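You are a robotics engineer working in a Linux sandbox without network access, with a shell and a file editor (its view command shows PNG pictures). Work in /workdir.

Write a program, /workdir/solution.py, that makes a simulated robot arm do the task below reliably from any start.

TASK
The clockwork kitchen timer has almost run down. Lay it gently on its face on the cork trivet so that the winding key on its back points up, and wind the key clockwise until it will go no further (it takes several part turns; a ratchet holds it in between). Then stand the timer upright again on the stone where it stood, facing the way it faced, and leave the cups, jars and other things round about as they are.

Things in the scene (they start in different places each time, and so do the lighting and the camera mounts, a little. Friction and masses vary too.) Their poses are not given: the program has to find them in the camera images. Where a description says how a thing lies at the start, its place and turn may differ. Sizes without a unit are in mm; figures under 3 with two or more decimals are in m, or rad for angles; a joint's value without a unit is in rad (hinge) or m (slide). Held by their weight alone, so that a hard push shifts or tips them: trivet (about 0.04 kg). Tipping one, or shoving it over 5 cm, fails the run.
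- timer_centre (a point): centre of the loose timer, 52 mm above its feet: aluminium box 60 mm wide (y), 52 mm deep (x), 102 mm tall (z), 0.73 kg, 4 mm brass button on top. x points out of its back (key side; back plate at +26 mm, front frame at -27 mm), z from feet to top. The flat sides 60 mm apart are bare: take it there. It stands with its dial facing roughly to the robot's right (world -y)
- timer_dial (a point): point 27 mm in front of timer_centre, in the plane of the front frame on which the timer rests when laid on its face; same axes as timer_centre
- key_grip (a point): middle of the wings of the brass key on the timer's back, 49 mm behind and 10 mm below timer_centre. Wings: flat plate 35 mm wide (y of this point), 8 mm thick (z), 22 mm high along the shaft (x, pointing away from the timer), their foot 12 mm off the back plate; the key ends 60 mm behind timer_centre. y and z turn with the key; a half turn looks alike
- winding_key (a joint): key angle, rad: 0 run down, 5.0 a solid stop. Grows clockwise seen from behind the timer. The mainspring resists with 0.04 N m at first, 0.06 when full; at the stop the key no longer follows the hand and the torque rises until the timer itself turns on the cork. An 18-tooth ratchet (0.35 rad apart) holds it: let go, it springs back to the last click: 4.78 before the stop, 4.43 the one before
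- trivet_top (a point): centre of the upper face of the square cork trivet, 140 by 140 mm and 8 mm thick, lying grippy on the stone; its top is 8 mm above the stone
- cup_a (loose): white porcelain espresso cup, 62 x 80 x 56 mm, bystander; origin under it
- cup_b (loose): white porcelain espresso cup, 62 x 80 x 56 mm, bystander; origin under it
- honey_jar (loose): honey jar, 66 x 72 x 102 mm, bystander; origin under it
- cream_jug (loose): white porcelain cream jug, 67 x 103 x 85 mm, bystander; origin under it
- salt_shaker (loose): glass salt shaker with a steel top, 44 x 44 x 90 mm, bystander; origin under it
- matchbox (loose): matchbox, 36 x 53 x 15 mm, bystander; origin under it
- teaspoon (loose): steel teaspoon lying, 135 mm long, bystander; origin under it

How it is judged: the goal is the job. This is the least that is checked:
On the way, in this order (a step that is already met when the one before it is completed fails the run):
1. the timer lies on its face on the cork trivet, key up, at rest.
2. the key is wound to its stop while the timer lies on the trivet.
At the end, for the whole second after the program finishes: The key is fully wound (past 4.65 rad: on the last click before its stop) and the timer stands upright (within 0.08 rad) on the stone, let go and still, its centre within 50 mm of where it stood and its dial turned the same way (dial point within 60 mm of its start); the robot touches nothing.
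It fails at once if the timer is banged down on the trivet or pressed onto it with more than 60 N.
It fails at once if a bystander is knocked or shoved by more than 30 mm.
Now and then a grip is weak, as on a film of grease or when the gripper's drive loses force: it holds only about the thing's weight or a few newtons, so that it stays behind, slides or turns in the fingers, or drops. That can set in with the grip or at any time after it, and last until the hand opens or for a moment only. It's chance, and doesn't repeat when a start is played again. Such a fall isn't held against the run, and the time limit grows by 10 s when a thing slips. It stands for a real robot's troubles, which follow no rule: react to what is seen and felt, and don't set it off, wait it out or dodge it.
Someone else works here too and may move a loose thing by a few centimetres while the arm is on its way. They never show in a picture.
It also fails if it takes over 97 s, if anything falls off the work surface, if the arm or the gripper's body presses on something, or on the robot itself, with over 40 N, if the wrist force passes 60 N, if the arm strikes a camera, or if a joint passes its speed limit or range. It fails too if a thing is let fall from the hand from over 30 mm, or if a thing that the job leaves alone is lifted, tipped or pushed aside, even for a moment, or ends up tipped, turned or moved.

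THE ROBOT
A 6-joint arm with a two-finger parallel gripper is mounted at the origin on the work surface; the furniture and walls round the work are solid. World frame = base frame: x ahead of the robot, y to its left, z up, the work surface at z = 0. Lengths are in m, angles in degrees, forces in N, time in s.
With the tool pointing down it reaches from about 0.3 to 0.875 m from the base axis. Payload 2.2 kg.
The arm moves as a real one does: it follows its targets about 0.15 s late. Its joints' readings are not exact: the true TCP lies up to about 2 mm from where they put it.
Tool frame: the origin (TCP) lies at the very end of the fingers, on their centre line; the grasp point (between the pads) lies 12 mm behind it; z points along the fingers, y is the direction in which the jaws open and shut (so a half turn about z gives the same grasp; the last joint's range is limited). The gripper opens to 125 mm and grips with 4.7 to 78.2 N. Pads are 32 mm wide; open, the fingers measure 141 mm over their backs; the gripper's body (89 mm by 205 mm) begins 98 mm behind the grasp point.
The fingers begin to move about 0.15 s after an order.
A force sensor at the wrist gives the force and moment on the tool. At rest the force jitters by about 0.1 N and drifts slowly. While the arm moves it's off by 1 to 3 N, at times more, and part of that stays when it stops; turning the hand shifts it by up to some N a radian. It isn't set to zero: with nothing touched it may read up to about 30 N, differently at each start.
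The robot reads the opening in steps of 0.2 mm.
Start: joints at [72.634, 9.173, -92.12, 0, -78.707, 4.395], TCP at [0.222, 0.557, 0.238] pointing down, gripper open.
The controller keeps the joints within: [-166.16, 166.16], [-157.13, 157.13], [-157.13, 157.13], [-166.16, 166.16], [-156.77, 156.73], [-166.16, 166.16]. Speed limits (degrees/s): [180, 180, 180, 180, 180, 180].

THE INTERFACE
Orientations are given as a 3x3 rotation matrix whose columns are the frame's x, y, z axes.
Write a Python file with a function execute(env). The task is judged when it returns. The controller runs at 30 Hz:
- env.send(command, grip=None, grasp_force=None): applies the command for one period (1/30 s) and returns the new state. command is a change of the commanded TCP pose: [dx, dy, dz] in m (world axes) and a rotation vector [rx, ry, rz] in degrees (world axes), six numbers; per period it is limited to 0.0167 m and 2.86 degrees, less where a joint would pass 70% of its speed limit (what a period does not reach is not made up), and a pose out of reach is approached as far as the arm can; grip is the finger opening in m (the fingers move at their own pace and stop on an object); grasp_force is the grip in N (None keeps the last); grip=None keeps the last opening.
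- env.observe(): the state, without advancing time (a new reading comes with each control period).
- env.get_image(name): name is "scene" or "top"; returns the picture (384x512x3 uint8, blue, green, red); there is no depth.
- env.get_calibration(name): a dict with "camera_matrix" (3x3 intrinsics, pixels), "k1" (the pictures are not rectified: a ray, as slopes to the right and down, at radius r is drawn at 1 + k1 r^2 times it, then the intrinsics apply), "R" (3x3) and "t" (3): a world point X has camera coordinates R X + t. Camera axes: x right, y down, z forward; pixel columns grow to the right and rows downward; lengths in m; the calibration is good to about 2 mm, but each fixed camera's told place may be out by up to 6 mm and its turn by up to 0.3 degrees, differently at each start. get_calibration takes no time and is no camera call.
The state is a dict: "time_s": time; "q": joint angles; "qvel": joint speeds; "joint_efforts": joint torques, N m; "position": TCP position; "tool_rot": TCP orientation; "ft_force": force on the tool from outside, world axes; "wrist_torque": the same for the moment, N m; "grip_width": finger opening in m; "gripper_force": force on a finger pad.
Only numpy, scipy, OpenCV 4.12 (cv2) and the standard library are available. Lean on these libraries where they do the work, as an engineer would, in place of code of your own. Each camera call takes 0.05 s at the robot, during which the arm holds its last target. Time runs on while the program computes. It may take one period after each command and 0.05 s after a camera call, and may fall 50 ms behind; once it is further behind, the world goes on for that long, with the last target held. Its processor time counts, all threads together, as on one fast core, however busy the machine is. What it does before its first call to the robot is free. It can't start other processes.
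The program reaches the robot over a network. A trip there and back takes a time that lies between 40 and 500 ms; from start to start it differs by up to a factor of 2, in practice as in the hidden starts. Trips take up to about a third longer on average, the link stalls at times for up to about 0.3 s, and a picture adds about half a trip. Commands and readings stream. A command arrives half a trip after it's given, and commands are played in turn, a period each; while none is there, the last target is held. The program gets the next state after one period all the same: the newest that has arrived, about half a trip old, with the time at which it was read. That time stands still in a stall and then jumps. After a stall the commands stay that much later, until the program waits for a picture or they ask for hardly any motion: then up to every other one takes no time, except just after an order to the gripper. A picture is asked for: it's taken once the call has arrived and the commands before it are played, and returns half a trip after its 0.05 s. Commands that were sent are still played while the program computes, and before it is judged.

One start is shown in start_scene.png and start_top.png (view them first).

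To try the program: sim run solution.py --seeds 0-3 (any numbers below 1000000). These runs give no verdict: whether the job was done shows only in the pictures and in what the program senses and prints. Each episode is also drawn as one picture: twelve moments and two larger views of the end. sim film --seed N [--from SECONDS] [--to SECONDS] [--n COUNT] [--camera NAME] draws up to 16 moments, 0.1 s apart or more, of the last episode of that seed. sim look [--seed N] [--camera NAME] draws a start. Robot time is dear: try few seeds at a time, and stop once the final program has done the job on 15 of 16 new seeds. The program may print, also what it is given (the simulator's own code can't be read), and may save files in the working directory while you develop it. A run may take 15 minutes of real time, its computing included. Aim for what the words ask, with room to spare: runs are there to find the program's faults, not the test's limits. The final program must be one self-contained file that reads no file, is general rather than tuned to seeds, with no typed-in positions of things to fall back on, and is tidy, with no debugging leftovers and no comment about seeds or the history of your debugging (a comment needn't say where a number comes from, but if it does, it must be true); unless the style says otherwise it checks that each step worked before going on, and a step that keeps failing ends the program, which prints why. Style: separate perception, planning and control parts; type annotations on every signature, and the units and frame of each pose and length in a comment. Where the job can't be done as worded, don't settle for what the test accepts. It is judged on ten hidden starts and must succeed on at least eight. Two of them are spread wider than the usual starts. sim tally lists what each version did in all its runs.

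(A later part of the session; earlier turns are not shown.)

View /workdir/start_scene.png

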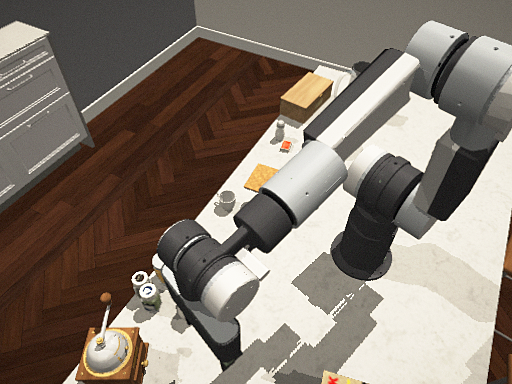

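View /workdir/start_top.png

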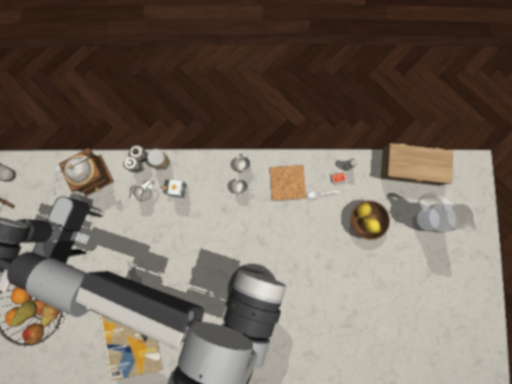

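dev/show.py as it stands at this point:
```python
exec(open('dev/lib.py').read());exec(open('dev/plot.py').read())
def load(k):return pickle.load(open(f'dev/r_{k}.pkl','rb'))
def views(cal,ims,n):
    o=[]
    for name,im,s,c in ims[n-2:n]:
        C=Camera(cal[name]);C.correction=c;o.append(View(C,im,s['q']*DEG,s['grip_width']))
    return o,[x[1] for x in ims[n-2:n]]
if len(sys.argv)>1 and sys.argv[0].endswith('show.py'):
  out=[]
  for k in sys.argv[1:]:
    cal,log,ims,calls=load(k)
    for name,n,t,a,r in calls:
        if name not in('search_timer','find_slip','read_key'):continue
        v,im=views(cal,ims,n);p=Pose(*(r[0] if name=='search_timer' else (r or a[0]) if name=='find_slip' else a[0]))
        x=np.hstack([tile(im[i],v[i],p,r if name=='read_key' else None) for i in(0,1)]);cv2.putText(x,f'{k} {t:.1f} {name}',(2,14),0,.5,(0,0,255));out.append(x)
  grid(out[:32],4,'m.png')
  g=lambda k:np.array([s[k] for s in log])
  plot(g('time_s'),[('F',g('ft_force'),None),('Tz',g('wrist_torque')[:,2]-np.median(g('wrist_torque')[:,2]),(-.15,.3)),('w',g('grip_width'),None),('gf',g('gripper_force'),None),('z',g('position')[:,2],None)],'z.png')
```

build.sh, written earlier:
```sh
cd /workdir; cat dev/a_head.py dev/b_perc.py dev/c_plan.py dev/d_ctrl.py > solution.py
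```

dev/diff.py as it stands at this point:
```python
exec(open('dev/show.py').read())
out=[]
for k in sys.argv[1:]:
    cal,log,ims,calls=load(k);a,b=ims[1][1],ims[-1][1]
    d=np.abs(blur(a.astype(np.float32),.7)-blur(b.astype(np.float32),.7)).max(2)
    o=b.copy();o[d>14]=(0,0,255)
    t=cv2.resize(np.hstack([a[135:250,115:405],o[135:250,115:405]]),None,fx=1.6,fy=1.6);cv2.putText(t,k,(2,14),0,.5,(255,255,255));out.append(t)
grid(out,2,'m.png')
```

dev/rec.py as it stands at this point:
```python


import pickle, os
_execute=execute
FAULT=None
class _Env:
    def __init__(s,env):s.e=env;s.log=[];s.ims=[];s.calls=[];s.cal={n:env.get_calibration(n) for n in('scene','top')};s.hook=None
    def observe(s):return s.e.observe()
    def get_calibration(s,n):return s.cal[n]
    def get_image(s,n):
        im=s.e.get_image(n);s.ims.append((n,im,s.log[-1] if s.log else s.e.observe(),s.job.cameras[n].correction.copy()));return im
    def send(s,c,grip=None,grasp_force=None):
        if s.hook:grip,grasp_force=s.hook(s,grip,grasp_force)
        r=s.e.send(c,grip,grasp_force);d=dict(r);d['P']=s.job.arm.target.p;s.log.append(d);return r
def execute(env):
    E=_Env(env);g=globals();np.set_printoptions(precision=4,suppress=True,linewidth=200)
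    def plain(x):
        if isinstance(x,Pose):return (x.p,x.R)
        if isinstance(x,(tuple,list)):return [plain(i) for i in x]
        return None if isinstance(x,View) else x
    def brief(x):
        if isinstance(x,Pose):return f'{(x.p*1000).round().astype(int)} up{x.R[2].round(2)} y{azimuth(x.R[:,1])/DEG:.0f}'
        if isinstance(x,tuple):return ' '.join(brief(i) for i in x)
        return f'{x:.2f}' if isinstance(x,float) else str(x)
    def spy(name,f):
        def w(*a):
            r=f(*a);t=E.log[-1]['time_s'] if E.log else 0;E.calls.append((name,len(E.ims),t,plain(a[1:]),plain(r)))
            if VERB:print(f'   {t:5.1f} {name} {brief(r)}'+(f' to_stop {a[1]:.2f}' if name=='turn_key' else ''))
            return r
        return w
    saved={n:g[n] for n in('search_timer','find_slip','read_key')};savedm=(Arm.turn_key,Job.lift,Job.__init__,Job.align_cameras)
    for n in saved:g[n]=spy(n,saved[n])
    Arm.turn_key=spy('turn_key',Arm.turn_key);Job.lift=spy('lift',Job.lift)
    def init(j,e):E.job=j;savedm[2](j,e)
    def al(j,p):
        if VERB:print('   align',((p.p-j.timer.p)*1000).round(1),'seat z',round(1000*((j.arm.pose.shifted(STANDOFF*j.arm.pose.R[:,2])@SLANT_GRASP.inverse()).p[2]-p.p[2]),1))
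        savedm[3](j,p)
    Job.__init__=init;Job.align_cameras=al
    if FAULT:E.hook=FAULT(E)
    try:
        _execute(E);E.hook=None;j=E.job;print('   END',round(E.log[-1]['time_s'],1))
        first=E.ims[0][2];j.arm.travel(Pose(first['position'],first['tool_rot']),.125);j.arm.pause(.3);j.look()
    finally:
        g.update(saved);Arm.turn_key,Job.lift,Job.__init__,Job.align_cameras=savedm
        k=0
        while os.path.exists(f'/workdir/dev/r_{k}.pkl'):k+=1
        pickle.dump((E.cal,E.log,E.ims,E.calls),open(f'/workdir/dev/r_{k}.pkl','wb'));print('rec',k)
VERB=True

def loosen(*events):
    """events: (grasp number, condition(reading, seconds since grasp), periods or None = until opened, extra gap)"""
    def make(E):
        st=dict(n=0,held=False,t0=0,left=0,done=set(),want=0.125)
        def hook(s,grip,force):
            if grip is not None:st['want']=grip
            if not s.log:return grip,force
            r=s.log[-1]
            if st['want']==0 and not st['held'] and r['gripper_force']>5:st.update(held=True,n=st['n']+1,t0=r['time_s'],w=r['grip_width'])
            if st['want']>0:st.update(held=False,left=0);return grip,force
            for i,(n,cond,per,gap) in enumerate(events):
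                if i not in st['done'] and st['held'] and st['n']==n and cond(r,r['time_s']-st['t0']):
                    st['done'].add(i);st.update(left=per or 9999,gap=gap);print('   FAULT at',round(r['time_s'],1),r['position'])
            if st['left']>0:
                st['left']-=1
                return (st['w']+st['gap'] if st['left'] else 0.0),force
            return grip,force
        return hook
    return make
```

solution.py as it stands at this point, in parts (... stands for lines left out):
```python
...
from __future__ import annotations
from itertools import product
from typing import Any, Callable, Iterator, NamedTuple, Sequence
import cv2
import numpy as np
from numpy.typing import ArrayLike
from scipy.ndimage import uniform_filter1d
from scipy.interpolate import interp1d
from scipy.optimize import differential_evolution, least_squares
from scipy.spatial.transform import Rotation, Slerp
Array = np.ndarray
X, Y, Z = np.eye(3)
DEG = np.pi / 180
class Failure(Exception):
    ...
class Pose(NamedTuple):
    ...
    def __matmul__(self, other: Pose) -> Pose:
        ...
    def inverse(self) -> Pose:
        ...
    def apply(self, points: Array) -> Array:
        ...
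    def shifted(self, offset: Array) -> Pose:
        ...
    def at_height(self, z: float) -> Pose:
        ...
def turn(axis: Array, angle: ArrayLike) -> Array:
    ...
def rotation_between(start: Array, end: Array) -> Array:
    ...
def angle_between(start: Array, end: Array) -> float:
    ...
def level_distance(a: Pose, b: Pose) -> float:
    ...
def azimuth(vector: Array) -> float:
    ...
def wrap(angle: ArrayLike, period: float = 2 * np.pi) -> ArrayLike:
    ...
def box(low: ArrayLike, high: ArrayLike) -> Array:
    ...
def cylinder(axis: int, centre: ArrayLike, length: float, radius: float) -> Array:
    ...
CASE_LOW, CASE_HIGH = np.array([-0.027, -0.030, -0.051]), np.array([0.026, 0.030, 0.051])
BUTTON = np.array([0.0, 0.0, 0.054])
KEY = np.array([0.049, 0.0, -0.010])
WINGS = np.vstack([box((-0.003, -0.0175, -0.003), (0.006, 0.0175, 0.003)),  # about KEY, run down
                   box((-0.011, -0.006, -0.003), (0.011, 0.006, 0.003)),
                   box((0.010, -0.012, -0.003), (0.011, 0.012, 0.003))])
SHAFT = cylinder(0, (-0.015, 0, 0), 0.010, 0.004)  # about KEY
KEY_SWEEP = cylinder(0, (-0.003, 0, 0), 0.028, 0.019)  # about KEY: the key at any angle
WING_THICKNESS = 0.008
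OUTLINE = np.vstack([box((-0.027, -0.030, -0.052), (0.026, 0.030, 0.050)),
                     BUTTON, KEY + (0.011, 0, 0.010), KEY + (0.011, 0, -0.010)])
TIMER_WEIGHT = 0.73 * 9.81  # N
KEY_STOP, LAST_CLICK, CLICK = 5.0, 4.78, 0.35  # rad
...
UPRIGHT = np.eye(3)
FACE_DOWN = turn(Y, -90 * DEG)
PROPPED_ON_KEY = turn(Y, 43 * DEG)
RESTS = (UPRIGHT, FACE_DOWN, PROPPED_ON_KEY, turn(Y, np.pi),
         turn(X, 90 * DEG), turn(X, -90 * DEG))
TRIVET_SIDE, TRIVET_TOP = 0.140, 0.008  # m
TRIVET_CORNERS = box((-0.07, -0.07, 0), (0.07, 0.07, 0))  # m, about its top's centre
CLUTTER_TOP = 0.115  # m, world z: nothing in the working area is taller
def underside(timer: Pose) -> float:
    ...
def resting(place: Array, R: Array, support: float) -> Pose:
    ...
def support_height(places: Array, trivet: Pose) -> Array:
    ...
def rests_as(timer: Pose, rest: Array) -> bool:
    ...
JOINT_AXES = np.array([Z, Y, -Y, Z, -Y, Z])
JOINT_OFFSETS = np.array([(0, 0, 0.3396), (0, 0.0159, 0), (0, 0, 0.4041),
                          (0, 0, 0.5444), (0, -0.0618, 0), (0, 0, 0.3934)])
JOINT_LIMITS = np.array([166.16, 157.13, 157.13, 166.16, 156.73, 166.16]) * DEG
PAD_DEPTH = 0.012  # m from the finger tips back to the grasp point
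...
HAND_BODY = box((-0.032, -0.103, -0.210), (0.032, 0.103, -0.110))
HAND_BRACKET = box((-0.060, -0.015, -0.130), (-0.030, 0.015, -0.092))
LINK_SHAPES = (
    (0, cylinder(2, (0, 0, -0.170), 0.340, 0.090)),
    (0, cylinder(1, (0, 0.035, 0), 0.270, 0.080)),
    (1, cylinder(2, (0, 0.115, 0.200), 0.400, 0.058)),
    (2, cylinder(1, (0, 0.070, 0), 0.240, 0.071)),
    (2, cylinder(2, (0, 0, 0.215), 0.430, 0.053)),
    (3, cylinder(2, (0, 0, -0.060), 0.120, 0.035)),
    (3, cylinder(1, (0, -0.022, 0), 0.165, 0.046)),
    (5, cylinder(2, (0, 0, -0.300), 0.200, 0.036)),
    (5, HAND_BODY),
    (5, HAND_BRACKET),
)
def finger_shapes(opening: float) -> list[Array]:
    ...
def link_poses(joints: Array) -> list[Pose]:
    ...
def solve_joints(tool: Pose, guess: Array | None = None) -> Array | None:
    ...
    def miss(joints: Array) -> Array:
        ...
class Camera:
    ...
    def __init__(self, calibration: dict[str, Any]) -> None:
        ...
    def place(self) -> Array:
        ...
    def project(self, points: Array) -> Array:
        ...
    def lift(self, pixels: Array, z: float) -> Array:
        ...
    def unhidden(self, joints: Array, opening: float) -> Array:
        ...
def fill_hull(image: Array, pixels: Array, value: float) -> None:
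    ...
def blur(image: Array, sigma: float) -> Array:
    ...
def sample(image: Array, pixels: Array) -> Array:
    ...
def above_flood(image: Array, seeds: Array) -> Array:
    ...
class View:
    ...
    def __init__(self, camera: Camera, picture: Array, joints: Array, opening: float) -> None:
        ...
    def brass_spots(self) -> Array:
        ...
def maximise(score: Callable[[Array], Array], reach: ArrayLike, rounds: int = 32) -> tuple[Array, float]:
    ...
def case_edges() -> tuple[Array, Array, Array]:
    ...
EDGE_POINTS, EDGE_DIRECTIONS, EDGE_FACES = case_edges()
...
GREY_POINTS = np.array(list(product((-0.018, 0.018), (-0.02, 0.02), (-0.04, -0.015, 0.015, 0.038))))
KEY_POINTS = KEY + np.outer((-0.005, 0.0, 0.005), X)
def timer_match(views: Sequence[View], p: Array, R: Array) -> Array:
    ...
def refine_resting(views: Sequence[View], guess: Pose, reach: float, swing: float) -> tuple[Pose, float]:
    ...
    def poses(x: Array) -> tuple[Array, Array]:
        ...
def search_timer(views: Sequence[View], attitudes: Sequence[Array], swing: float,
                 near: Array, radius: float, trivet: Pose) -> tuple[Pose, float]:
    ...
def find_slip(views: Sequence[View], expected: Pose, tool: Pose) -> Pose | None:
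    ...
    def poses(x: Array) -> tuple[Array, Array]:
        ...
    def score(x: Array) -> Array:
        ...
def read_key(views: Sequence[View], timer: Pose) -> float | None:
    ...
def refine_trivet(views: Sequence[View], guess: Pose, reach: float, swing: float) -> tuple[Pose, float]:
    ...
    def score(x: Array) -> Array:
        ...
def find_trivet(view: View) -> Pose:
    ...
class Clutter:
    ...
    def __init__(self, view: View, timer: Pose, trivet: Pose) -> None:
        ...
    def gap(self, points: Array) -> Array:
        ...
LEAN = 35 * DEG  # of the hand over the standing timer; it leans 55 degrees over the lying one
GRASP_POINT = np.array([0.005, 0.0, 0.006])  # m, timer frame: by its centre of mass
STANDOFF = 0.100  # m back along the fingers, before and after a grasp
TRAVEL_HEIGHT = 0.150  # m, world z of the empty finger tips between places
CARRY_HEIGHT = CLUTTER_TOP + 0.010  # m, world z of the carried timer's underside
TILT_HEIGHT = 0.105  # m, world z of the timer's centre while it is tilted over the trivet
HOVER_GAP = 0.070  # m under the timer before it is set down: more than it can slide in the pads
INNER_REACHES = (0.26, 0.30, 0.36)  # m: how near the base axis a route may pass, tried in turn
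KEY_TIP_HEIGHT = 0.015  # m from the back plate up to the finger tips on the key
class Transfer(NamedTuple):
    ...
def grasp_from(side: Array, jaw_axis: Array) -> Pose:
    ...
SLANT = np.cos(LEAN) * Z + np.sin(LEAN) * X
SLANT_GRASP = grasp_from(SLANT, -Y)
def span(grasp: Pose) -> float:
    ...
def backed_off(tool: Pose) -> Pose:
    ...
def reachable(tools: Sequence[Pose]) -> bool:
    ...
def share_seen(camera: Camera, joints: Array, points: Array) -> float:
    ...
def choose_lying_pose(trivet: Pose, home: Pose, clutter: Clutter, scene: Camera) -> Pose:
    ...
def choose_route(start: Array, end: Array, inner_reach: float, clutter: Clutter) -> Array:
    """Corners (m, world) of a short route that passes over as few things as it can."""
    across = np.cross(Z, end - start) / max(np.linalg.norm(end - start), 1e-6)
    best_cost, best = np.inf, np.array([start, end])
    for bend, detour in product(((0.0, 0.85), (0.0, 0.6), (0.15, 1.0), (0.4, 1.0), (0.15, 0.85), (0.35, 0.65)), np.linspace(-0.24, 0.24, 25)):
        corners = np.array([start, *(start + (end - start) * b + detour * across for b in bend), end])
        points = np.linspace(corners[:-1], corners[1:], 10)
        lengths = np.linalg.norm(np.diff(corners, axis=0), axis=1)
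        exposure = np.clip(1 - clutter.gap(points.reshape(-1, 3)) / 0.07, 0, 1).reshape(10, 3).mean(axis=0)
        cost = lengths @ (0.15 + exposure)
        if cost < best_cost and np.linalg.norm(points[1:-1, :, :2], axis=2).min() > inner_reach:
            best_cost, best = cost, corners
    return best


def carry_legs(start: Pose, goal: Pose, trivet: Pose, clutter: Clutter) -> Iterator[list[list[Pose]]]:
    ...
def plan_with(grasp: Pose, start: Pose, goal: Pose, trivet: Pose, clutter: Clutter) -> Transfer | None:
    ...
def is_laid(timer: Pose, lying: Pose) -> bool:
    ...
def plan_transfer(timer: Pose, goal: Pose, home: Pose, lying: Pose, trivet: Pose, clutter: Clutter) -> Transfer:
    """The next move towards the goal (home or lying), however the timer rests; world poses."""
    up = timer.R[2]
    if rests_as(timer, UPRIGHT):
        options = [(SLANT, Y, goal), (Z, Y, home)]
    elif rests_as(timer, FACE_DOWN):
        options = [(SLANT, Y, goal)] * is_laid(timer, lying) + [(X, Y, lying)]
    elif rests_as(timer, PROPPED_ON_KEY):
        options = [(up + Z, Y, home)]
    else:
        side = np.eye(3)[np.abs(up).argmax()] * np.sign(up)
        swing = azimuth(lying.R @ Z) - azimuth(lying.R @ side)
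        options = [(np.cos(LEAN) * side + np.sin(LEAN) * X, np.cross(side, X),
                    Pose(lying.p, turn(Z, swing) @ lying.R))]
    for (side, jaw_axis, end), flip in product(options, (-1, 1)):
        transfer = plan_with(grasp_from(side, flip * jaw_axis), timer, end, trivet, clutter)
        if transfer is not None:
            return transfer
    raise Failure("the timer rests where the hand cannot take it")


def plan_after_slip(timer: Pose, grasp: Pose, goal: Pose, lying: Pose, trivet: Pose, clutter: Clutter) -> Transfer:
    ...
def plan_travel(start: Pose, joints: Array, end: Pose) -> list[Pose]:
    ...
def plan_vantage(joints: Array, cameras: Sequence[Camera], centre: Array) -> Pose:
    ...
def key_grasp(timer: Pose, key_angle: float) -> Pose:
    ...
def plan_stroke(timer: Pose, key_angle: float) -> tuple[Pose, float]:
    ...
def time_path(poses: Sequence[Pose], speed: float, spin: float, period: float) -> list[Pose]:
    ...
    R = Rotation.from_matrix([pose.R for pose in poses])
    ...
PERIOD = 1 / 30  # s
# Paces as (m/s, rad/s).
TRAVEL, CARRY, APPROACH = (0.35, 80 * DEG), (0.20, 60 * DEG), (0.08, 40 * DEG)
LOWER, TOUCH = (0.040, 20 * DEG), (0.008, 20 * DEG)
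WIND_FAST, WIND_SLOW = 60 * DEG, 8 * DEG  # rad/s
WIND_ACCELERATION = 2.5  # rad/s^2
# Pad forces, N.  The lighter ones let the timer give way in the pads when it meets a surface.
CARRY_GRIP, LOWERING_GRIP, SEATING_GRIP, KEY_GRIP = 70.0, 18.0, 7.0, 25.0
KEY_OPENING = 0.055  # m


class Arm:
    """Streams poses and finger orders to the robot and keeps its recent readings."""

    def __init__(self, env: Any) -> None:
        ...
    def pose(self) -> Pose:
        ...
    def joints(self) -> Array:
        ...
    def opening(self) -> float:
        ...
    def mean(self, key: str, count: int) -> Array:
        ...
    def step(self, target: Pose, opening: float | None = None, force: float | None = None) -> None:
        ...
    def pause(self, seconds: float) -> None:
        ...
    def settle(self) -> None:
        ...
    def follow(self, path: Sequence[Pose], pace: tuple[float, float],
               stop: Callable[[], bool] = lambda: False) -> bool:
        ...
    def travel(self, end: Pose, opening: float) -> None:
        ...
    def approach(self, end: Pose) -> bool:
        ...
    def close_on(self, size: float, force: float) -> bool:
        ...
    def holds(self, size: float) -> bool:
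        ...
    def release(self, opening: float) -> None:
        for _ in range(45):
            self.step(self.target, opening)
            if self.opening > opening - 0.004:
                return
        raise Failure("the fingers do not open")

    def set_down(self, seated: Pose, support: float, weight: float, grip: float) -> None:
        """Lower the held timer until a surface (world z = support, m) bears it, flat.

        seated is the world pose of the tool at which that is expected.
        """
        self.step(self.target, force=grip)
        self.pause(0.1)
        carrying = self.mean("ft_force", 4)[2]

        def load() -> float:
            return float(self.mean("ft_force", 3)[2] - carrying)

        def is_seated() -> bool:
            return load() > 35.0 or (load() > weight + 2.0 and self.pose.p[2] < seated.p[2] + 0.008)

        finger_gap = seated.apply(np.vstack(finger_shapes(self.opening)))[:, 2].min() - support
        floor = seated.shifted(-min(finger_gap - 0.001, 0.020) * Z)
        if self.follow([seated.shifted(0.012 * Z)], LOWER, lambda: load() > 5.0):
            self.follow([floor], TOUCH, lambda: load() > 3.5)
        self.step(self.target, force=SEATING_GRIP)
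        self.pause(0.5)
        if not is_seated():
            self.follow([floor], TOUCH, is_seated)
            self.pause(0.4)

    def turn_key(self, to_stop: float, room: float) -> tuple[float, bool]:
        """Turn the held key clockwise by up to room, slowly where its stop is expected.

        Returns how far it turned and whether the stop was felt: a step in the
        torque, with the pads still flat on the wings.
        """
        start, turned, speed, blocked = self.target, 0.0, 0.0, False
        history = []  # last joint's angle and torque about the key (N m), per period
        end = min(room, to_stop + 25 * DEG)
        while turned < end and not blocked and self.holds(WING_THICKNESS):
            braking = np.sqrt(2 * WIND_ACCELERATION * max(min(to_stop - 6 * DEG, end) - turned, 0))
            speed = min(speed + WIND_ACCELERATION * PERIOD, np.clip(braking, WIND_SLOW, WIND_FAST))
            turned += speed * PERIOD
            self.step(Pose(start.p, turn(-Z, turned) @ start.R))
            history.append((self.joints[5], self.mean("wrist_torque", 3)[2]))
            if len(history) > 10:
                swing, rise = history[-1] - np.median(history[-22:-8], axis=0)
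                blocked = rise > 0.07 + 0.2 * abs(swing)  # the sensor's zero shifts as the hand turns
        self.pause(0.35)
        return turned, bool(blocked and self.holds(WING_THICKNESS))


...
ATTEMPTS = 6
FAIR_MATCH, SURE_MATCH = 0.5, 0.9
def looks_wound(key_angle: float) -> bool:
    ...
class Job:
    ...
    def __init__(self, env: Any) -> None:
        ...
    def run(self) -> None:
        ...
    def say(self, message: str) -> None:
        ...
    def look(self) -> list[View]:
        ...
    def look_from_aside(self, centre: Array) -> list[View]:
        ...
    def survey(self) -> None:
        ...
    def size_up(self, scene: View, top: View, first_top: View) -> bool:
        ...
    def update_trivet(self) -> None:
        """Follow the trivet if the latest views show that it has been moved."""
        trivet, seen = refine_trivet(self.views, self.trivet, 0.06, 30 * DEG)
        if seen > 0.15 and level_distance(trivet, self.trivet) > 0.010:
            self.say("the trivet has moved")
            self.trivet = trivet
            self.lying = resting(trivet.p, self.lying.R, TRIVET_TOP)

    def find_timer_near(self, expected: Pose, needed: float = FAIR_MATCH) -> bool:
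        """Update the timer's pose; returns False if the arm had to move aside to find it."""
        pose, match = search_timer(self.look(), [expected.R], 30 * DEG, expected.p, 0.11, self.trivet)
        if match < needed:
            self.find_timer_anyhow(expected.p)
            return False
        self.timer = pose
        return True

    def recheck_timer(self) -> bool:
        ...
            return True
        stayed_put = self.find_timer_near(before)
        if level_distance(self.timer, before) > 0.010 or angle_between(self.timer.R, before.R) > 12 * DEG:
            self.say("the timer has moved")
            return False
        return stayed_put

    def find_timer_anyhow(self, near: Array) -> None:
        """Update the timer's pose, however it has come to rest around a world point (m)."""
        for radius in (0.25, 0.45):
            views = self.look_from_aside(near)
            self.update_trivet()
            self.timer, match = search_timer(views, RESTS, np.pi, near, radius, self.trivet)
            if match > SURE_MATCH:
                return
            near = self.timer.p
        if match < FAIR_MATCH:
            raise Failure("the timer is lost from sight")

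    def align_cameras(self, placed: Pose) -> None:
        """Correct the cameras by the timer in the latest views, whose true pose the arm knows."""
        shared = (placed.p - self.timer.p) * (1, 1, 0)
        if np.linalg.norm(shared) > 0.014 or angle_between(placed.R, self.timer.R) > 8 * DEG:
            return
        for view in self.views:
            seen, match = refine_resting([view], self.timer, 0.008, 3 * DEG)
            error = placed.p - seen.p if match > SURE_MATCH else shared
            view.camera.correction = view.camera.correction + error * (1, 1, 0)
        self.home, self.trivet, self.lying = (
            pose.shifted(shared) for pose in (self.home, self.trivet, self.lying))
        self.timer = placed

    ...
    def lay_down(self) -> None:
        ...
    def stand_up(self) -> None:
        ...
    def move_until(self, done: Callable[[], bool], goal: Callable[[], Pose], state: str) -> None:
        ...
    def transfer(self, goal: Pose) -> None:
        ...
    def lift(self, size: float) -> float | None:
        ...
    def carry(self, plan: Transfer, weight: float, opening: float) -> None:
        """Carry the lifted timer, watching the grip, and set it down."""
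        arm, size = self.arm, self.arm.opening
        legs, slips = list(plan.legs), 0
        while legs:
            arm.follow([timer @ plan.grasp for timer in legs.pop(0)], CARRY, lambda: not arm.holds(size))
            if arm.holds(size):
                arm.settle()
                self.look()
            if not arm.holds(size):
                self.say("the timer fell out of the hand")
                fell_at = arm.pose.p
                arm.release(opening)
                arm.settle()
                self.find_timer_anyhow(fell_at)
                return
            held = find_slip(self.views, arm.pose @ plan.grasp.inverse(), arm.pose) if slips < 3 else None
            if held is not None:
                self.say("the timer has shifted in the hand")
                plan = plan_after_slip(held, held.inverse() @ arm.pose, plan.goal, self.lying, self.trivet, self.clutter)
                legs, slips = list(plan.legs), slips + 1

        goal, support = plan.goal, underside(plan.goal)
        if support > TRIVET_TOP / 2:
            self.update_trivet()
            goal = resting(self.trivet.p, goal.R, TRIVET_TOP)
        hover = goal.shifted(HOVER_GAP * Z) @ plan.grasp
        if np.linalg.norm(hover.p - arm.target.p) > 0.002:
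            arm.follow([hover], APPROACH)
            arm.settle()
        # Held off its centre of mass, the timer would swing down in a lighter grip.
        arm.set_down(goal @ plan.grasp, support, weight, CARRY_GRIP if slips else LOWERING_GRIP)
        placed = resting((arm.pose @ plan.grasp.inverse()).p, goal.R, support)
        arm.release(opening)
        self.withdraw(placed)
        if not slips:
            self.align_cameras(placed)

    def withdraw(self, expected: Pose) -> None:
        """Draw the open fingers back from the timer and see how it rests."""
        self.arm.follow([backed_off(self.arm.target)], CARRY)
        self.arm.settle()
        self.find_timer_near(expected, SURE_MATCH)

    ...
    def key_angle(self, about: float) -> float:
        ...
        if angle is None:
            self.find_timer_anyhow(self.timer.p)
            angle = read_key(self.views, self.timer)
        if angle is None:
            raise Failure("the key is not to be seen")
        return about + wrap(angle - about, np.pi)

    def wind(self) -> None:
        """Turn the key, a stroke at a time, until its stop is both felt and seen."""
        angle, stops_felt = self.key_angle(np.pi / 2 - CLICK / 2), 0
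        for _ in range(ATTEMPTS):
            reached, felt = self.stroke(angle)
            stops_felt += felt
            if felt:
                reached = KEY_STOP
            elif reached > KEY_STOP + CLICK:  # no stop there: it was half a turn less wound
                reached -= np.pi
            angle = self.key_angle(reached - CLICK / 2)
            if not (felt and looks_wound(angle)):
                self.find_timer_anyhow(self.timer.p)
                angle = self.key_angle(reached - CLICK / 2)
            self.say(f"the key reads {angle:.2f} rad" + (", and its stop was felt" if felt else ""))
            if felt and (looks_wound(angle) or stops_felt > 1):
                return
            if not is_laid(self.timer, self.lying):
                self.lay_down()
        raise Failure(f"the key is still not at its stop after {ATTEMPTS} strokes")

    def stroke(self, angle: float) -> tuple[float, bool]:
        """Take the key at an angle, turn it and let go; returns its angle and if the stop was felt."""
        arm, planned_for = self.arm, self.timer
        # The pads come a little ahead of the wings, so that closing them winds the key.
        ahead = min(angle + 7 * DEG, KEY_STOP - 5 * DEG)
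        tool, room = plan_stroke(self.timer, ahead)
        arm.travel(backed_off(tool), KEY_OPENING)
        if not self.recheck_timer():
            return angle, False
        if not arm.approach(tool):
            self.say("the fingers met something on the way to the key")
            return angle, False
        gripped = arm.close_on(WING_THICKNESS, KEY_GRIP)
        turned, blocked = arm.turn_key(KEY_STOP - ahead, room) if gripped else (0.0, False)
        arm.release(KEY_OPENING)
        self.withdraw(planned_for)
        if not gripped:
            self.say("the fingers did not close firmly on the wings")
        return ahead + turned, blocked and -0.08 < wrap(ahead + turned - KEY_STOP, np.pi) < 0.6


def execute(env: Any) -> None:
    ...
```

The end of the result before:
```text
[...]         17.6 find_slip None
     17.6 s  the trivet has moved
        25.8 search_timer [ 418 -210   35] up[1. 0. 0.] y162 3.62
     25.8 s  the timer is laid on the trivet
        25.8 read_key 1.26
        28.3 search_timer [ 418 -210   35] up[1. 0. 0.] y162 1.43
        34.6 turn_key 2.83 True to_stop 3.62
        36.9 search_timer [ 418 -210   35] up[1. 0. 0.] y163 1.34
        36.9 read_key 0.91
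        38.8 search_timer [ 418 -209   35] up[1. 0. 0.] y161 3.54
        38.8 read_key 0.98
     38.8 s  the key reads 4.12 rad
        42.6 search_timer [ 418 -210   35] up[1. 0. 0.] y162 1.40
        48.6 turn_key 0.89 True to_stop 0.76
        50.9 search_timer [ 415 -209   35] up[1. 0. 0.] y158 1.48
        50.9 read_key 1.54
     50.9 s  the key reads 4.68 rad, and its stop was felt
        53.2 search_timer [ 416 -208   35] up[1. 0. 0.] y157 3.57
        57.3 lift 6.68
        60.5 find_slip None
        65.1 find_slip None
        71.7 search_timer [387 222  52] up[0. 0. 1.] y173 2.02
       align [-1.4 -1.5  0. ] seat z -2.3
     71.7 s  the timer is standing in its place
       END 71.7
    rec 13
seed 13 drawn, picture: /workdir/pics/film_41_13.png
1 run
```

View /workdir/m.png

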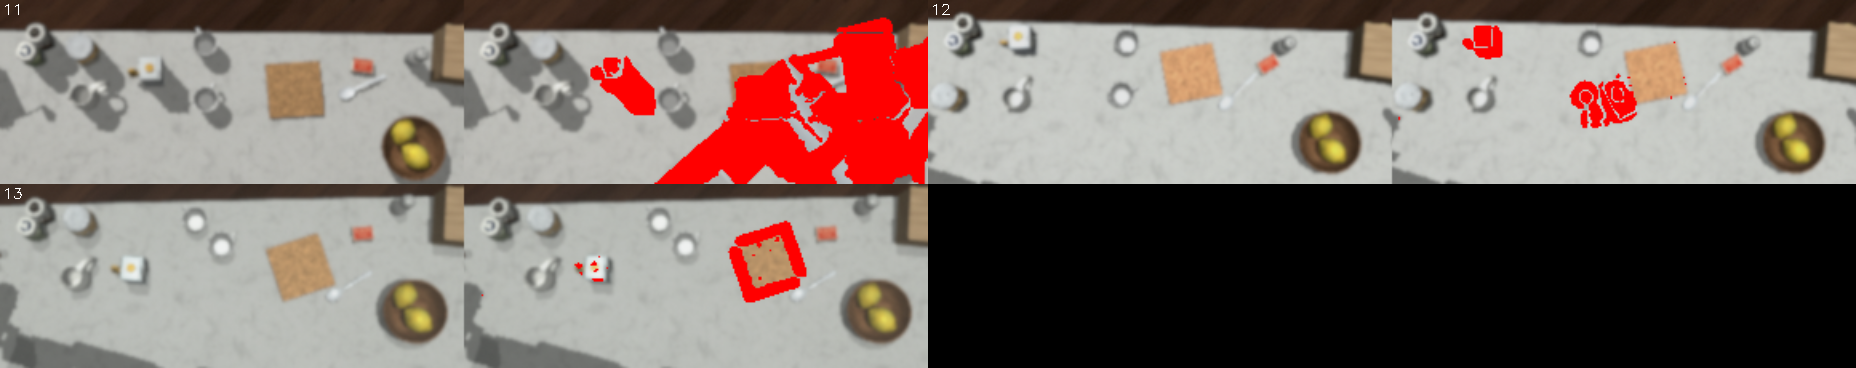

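```bash
cd /workdir; python3 - <<'E'
exec(open('dev/show.py').read())
rows=[]
for k,t0,t1 in((11,15,25),(11,31,41),(11,50,53.5),(11,76,79),(13,30,35.5),(13,45,49.5)):
    cal,log,ims,calls=load(k);L=[s for s in log if t0<s['time_s']<t1];g=lambda k:np.array([s[k] for s in L]);F=g('ft_force');T=g('wrist_torque')
    plot(g('time_s'),[(f'{k} F',F-F[0],(-15,25))],'t.png',600,230);a=cv2.imread('t.png')
    plot(g('time_s'),[('Tz, J6 speed/300',np.c_[T[:,2]-T[0,2],g('qvel')[:,5]/300],(-.1,.4))],'t.png',600,230);b=cv2.imread('t.png')
    plot(g('time_s'),[('z mm, grip force, width',np.c_[g('position')[:,2]*1000,g('gripper_force'),g('grip_width')*1000],(0,120))],'t.png',600,230);rows.append(np.hstack([a,b,cv2.imread('t.png')]))
cv2.imwrite('y.png',np.vstack(rows))
E
python3 dev/show.py 12; sim film --seed 12 --from 9.8 --to 11 --n 9 --camera top
```

View /workdir/y.png

View /workdir/m.png

```text
picture: /workdir/pics/part_3_12.png
```

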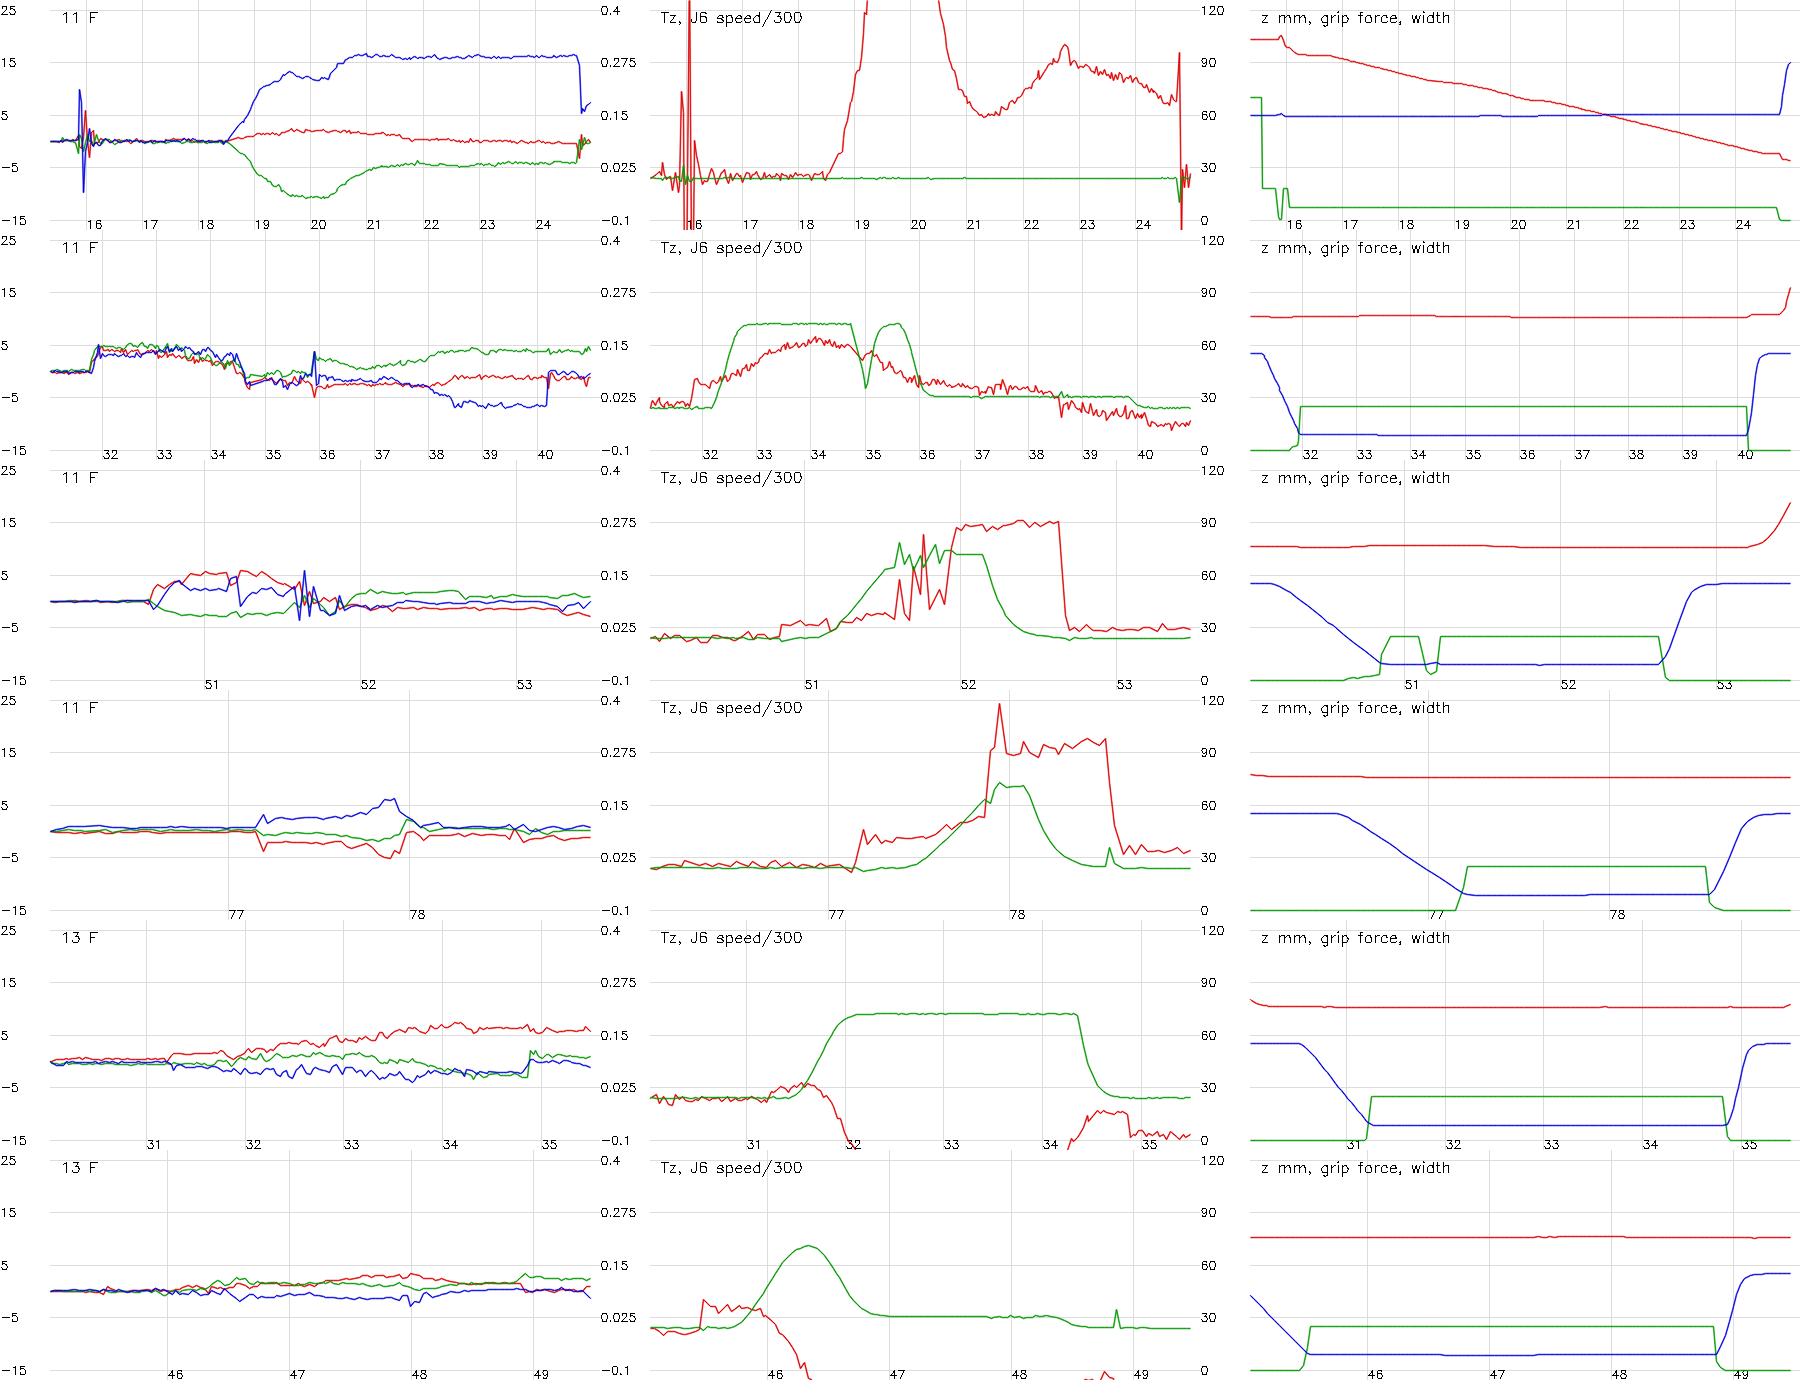

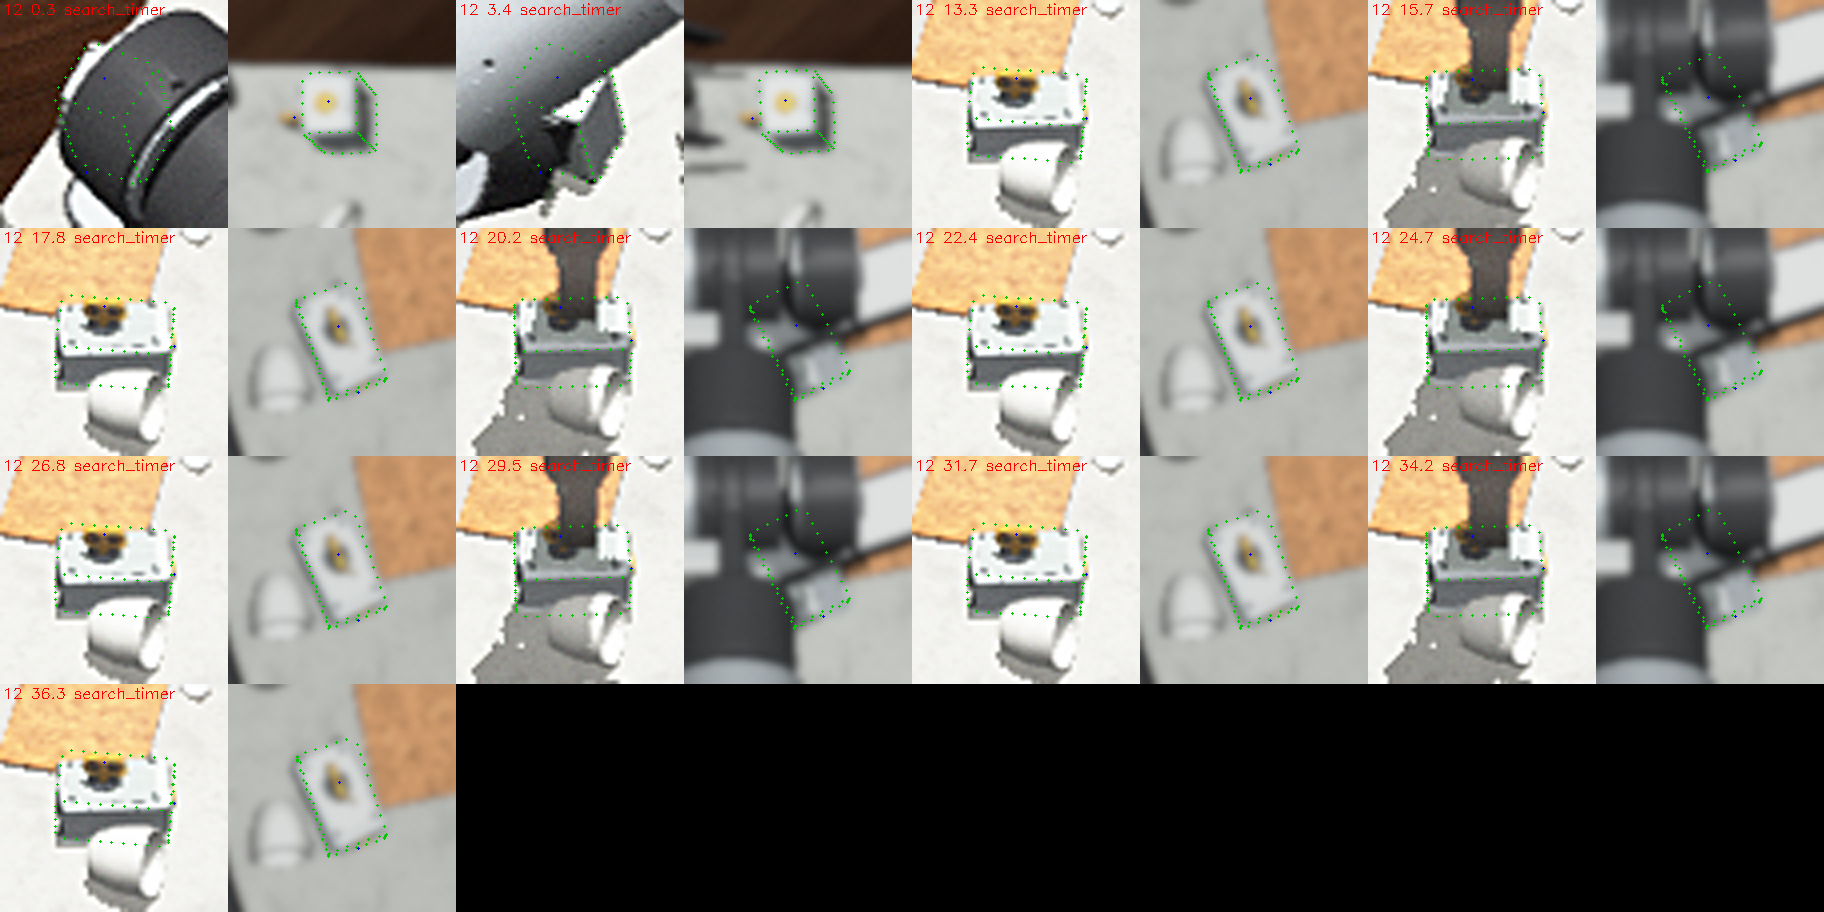

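```bash
cd /workdir; python3 - <<'E'
exec(open('dev/show.py').read())
for k in range(14):
    cal,log,ims,calls=load(k)
    for c in calls:
        if c[0]!='turn_key':continue
        L=[s for s in log if s['time_s']<=c[2]];i=len(L)-1
        while L[i-1]['grip_width']<.012:i-=1
        L=L[i+12:]
        if len(L)<30:continue
        q=np.radians([s['q'][5] for s in L]);T=np.convolve([s['wrist_torque'][2] for s in L],np.ones(3)/3)[:len(L)];H=np.c_[q,T][2:]
        d=np.array([H[j]-np.median(H[max(0,j-21):j-7],0) for j in range(10,len(H))]);st=d[:,1]-.5*abs(d[:,0]);fast=d[:,0]>.3
        print(k,round(c[2]),c[4],'before',round(st[:-22].max(),3) if len(st)>22 else None,'end',round(st[-22:].max(),3),'slope',np.round([(d[fast,1]/d[fast,0]).min(),(d[fast,1]/d[fast,0]).max()],2) if fast.any() else '')
E
python3 - <<'E'
exec(open('/workdir/dev/ed.py').read())
edit(D,"def turn_key(self, to_stop: float, room: float)","def turn_key(self, to_stop: float, room: float, free_force: float)",
'''        Returns how far it turned and whether the stop was felt: a step in the
        torque, with the pads still flat on the wings.
''','''        free_force is the vertical force (N) read before the key was gripped.
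        Returns how far it turned and whether the stop was felt: a step in the
        torque, with the pads still flat on the wings.
''',"start, turned, speed, blocked = self.target, 0.0, 0.0, False","start, turned, speed, sunk, blocked = self.target, 0.0, 0.0, 0.0, False",
"            self.step(Pose(start.p, turn(-Z, turned) @ start.R))\n",'''            # Bear down by 2 N, so that the timer stays on the cork and does not hang from the key.
            load = self.mean("ft_force", 3)[2] - free_force
            sunk = np.clip(sunk + 0.00025 * (2.0 - load) * PERIOD, -0.003, 0.004)
            self.step(Pose(start.p - sunk * Z, turn(-Z, turned) @ start.R))
''',"0.07 + 0.2 * abs(swing)","0.06 + 0.5 * abs(swing)","to_stop - 6 * DEG","to_stop - 7 * DEG","18.0, 7.0, 25.0","18.0, 7.0, 35.0",
'''        gripped = arm.close_on(WING''','''        free_force = arm.mean("ft_force", 5)[2]
        gripped = arm.close_on(WING''',"KEY_STOP - ahead, room)","KEY_STOP - ahead, room, free_force)",
"grip: float) -> None:","grip: float) -> bool:",
"        seated is the world pose of the tool at which that is expected.\n","        seated is the world pose of the tool at which that is expected.\n        Returns whether the timer touched down there, as it does if it has not slipped.\n",
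"        self.pause(0.5)\n","        self.pause(0.5)\n        as_expected = abs(self.pose.p[2] - seated.p[2]) < 0.010\n",
"            self.follow([floor], TOUCH, is_seated)\n            self.pause(0.4)\n","            self.follow([floor], TOUCH, is_seated)\n            self.pause(0.4)\n        return bool(as_expected)\n",
"        arm.set_down(goal @","        as_expected = arm.set_down(goal @",'''        if not slips:
            self.align_cameras(placed)
''','''        self.align_cameras(placed, arm.target.R[:, 1], as_expected and not slips)
''')
between(D,"    def find_timer_near","    def find_timer_anyhow",'''    def search_near(self, expected: Pose) -> tuple[Pose, float]:
        """Look for the timer resting as expected, give or take a nudge; returns pose and match."""
        return search_timer(self.look(), [expected.R], 30 * DEG, expected.p, 0.11, self.trivet)

    def find_timer_near(self, expected: Pose) -> None:
        self.timer, match = self.search_near(expected)
        if match < SURE_MATCH:
            self.find_timer_anyhow(expected.p)

    def recheck_timer(self) -> bool:
        """Take a last look before reaching in; returns whether the timer is still where it was."""
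        pose, match = self.search_near(self.timer)
        if level_distance(pose, self.timer) < 0.010 and angle_between(pose.R, self.timer.R) < 12 * DEG:
            if match > SURE_MATCH:
                self.timer = pose
            return True
        if match < refine_resting(self.views, self.timer, 0.005, 5 * DEG)[1] + 0.3:
            return True
        self.say("the timer has moved")
        if match > SURE_MATCH:
            self.timer = pose
        else:
            self.find_timer_anyhow(self.timer.p)
        return False

''')
edit(D,"self.find_timer_near(expected, SURE_MATCH)","self.find_timer_near(expected)")
between(D,"    def align_cameras","    # ------",'''    def align_cameras(self, placed: Pose, jaw_axis: Array, firm: bool) -> None:
        """Correct the cameras by the timer in the latest views, which the arm has just placed.

        Unless the grip was firm, the arm knows its place only along the jaw axis (world).
        """
        level = np.diag([1.0, 1.0, 0.0])
        miss = level @ (placed.p - self.timer.p)
        known = level if firm and np.linalg.norm(miss) < 0.012 else np.outer(jaw_axis, jaw_axis) @ level
        shared = known @ miss
        if np.linalg.norm(shared) > 0.012 or angle_between(placed.R, self.timer.R) > 8 * DEG:
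            return
        for view in self.views:
            seen, match = refine_resting([view], self.timer, 0.008, 3 * DEG)
            own = self.timer.p - seen.p if match > SURE_MATCH else np.zeros(3)
            view.camera.correction = view.camera.correction + shared + own
        self.timer = Pose(self.timer.p + shared, placed.R)
        self.home, self.trivet, self.lying = (
            pose.shifted(shared) for pose in (self.home, self.trivet, self.lying))

''')
between(D,"    def wind(self)","    def stroke",'''    def wind(self) -> None:
        """Turn the key, a stroke at a time, until its stop is both felt and seen."""
        angle, stops_felt = self.key_angle(np.pi / 2), 0  # almost run down: in its first half turn
        for _ in range(ATTEMPTS):
            reached, felt = self.stroke(angle)
            stops_felt += felt
            likely = LAST_CLICK if felt else min(reached, KEY_STOP) - CLICK / 2
            angle = self.key_angle(likely)
            if not (felt and looks_wound(angle)):
                self.find_timer_anyhow(self.timer.p)
                angle = self.key_angle(likely)
            self.say(f"the key reads {angle:.2f} rad" + (", and its stop was felt" if felt else ""))
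            if felt and (looks_wound(angle) or stops_felt > 1):
                return
            if angle > LAST_CLICK + 1.5 * CLICK:  # past the stop: it is half a turn less wound
                angle -= np.pi
            if not is_laid(self.timer, self.lying):
                self.lay_down()
        raise Failure(f"the key is still not at its stop after {ATTEMPTS} strokes")

''')
edit(C,"/ 0.07, 0, 1)","/ 0.08, 0, 1)","(0.15 + exposure)","(0.08 + exposure)","[(up + Z, Y, home)]","[(up + Z, Y, home), (up, Y, home)]")
edit('/workdir/dev/rec.py',"def al(j,p):","def al(j,p,*a):","savedm[3](j,p)","savedm[3](j,p,*a)",",1))\n        savedm",",1),a[1])\n        savedm")
E
sh dev/build.sh; python3 dev/t3.py >/dev/null
```

View /workdir/m.png

```text
0 32 [np.float64(3.2877370096748857), True] before -0.023 end 0.234 slope [-0.06  0.08]
1 29 [np.float64(1.578023483222245), True] before -0.035 end -0.176 slope [0.03 0.15]
1 41 [np.float64(1.1561082165724867), True] before -0.028 end 0.089 slope [-0.02  0.11]
2 31 [np.float64(3.172367000205989), True] before -0.019 end 0.197 slope [-0.5  -0.11]
3 33 [np.float64(3.7494892061987803), True] before -0.022 end 0.175 slope [-0.03  0.04]
4 29 [np.float64(3.1268734933093896), True] before -0.118 end -0.177 slope [-0.04  0.09]
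4 41 [np.float64(0.5708101137296165), True] before -0.023 end 0.071 slope 
5 33 [np.float64(3.0560117167397), True] before -0.029 end 0.222 slope [0.   0.06]
5 43 [np.float64(0.18429201998518796), True] before -0.015 end 0.141 slope 
6 47 [np.float64(2.981544335321275), True] before 0.005 end 0.248 slope [-0.19  0.3 ]
7 42 [np.float64(3.4236944124931714), True] before -0.015 end 0.121 slope [-0.13  0.12]
8 46 [np.float64(1.2315608719883053), True] before -0.031 end 0.203 slope [-0.13 -0.06]
9 31 [np.float64(3.046703294062397), True] before -0.035 end 0.213 slope [-0.15  0.14]
10 32 [np.float64(3.409731778477217), True] before 0.001 end 0.258 slope [-0.49  0.23]
11 40 [np.float64(3.991508195808651), False] before -0.024 end -0.031 slope [-0.11  0.09]
11 52 [np.float64(0.9147983674643989), True] before -0.078 end -0.04 slope [0.11 0.41]
11 91 [np.float64(0.817336062848312), True] before -0.002 end 0.257 slope [0.09 0.11]
13 35 [np.float64(2.834660544658164), True] before -0.166 end -0.011 slope [-0.44  0.47]
13 49 [np.float64(0.8918034442667367), True] before -0.032 end 0.092 slope [-0.54 -0.46]
```

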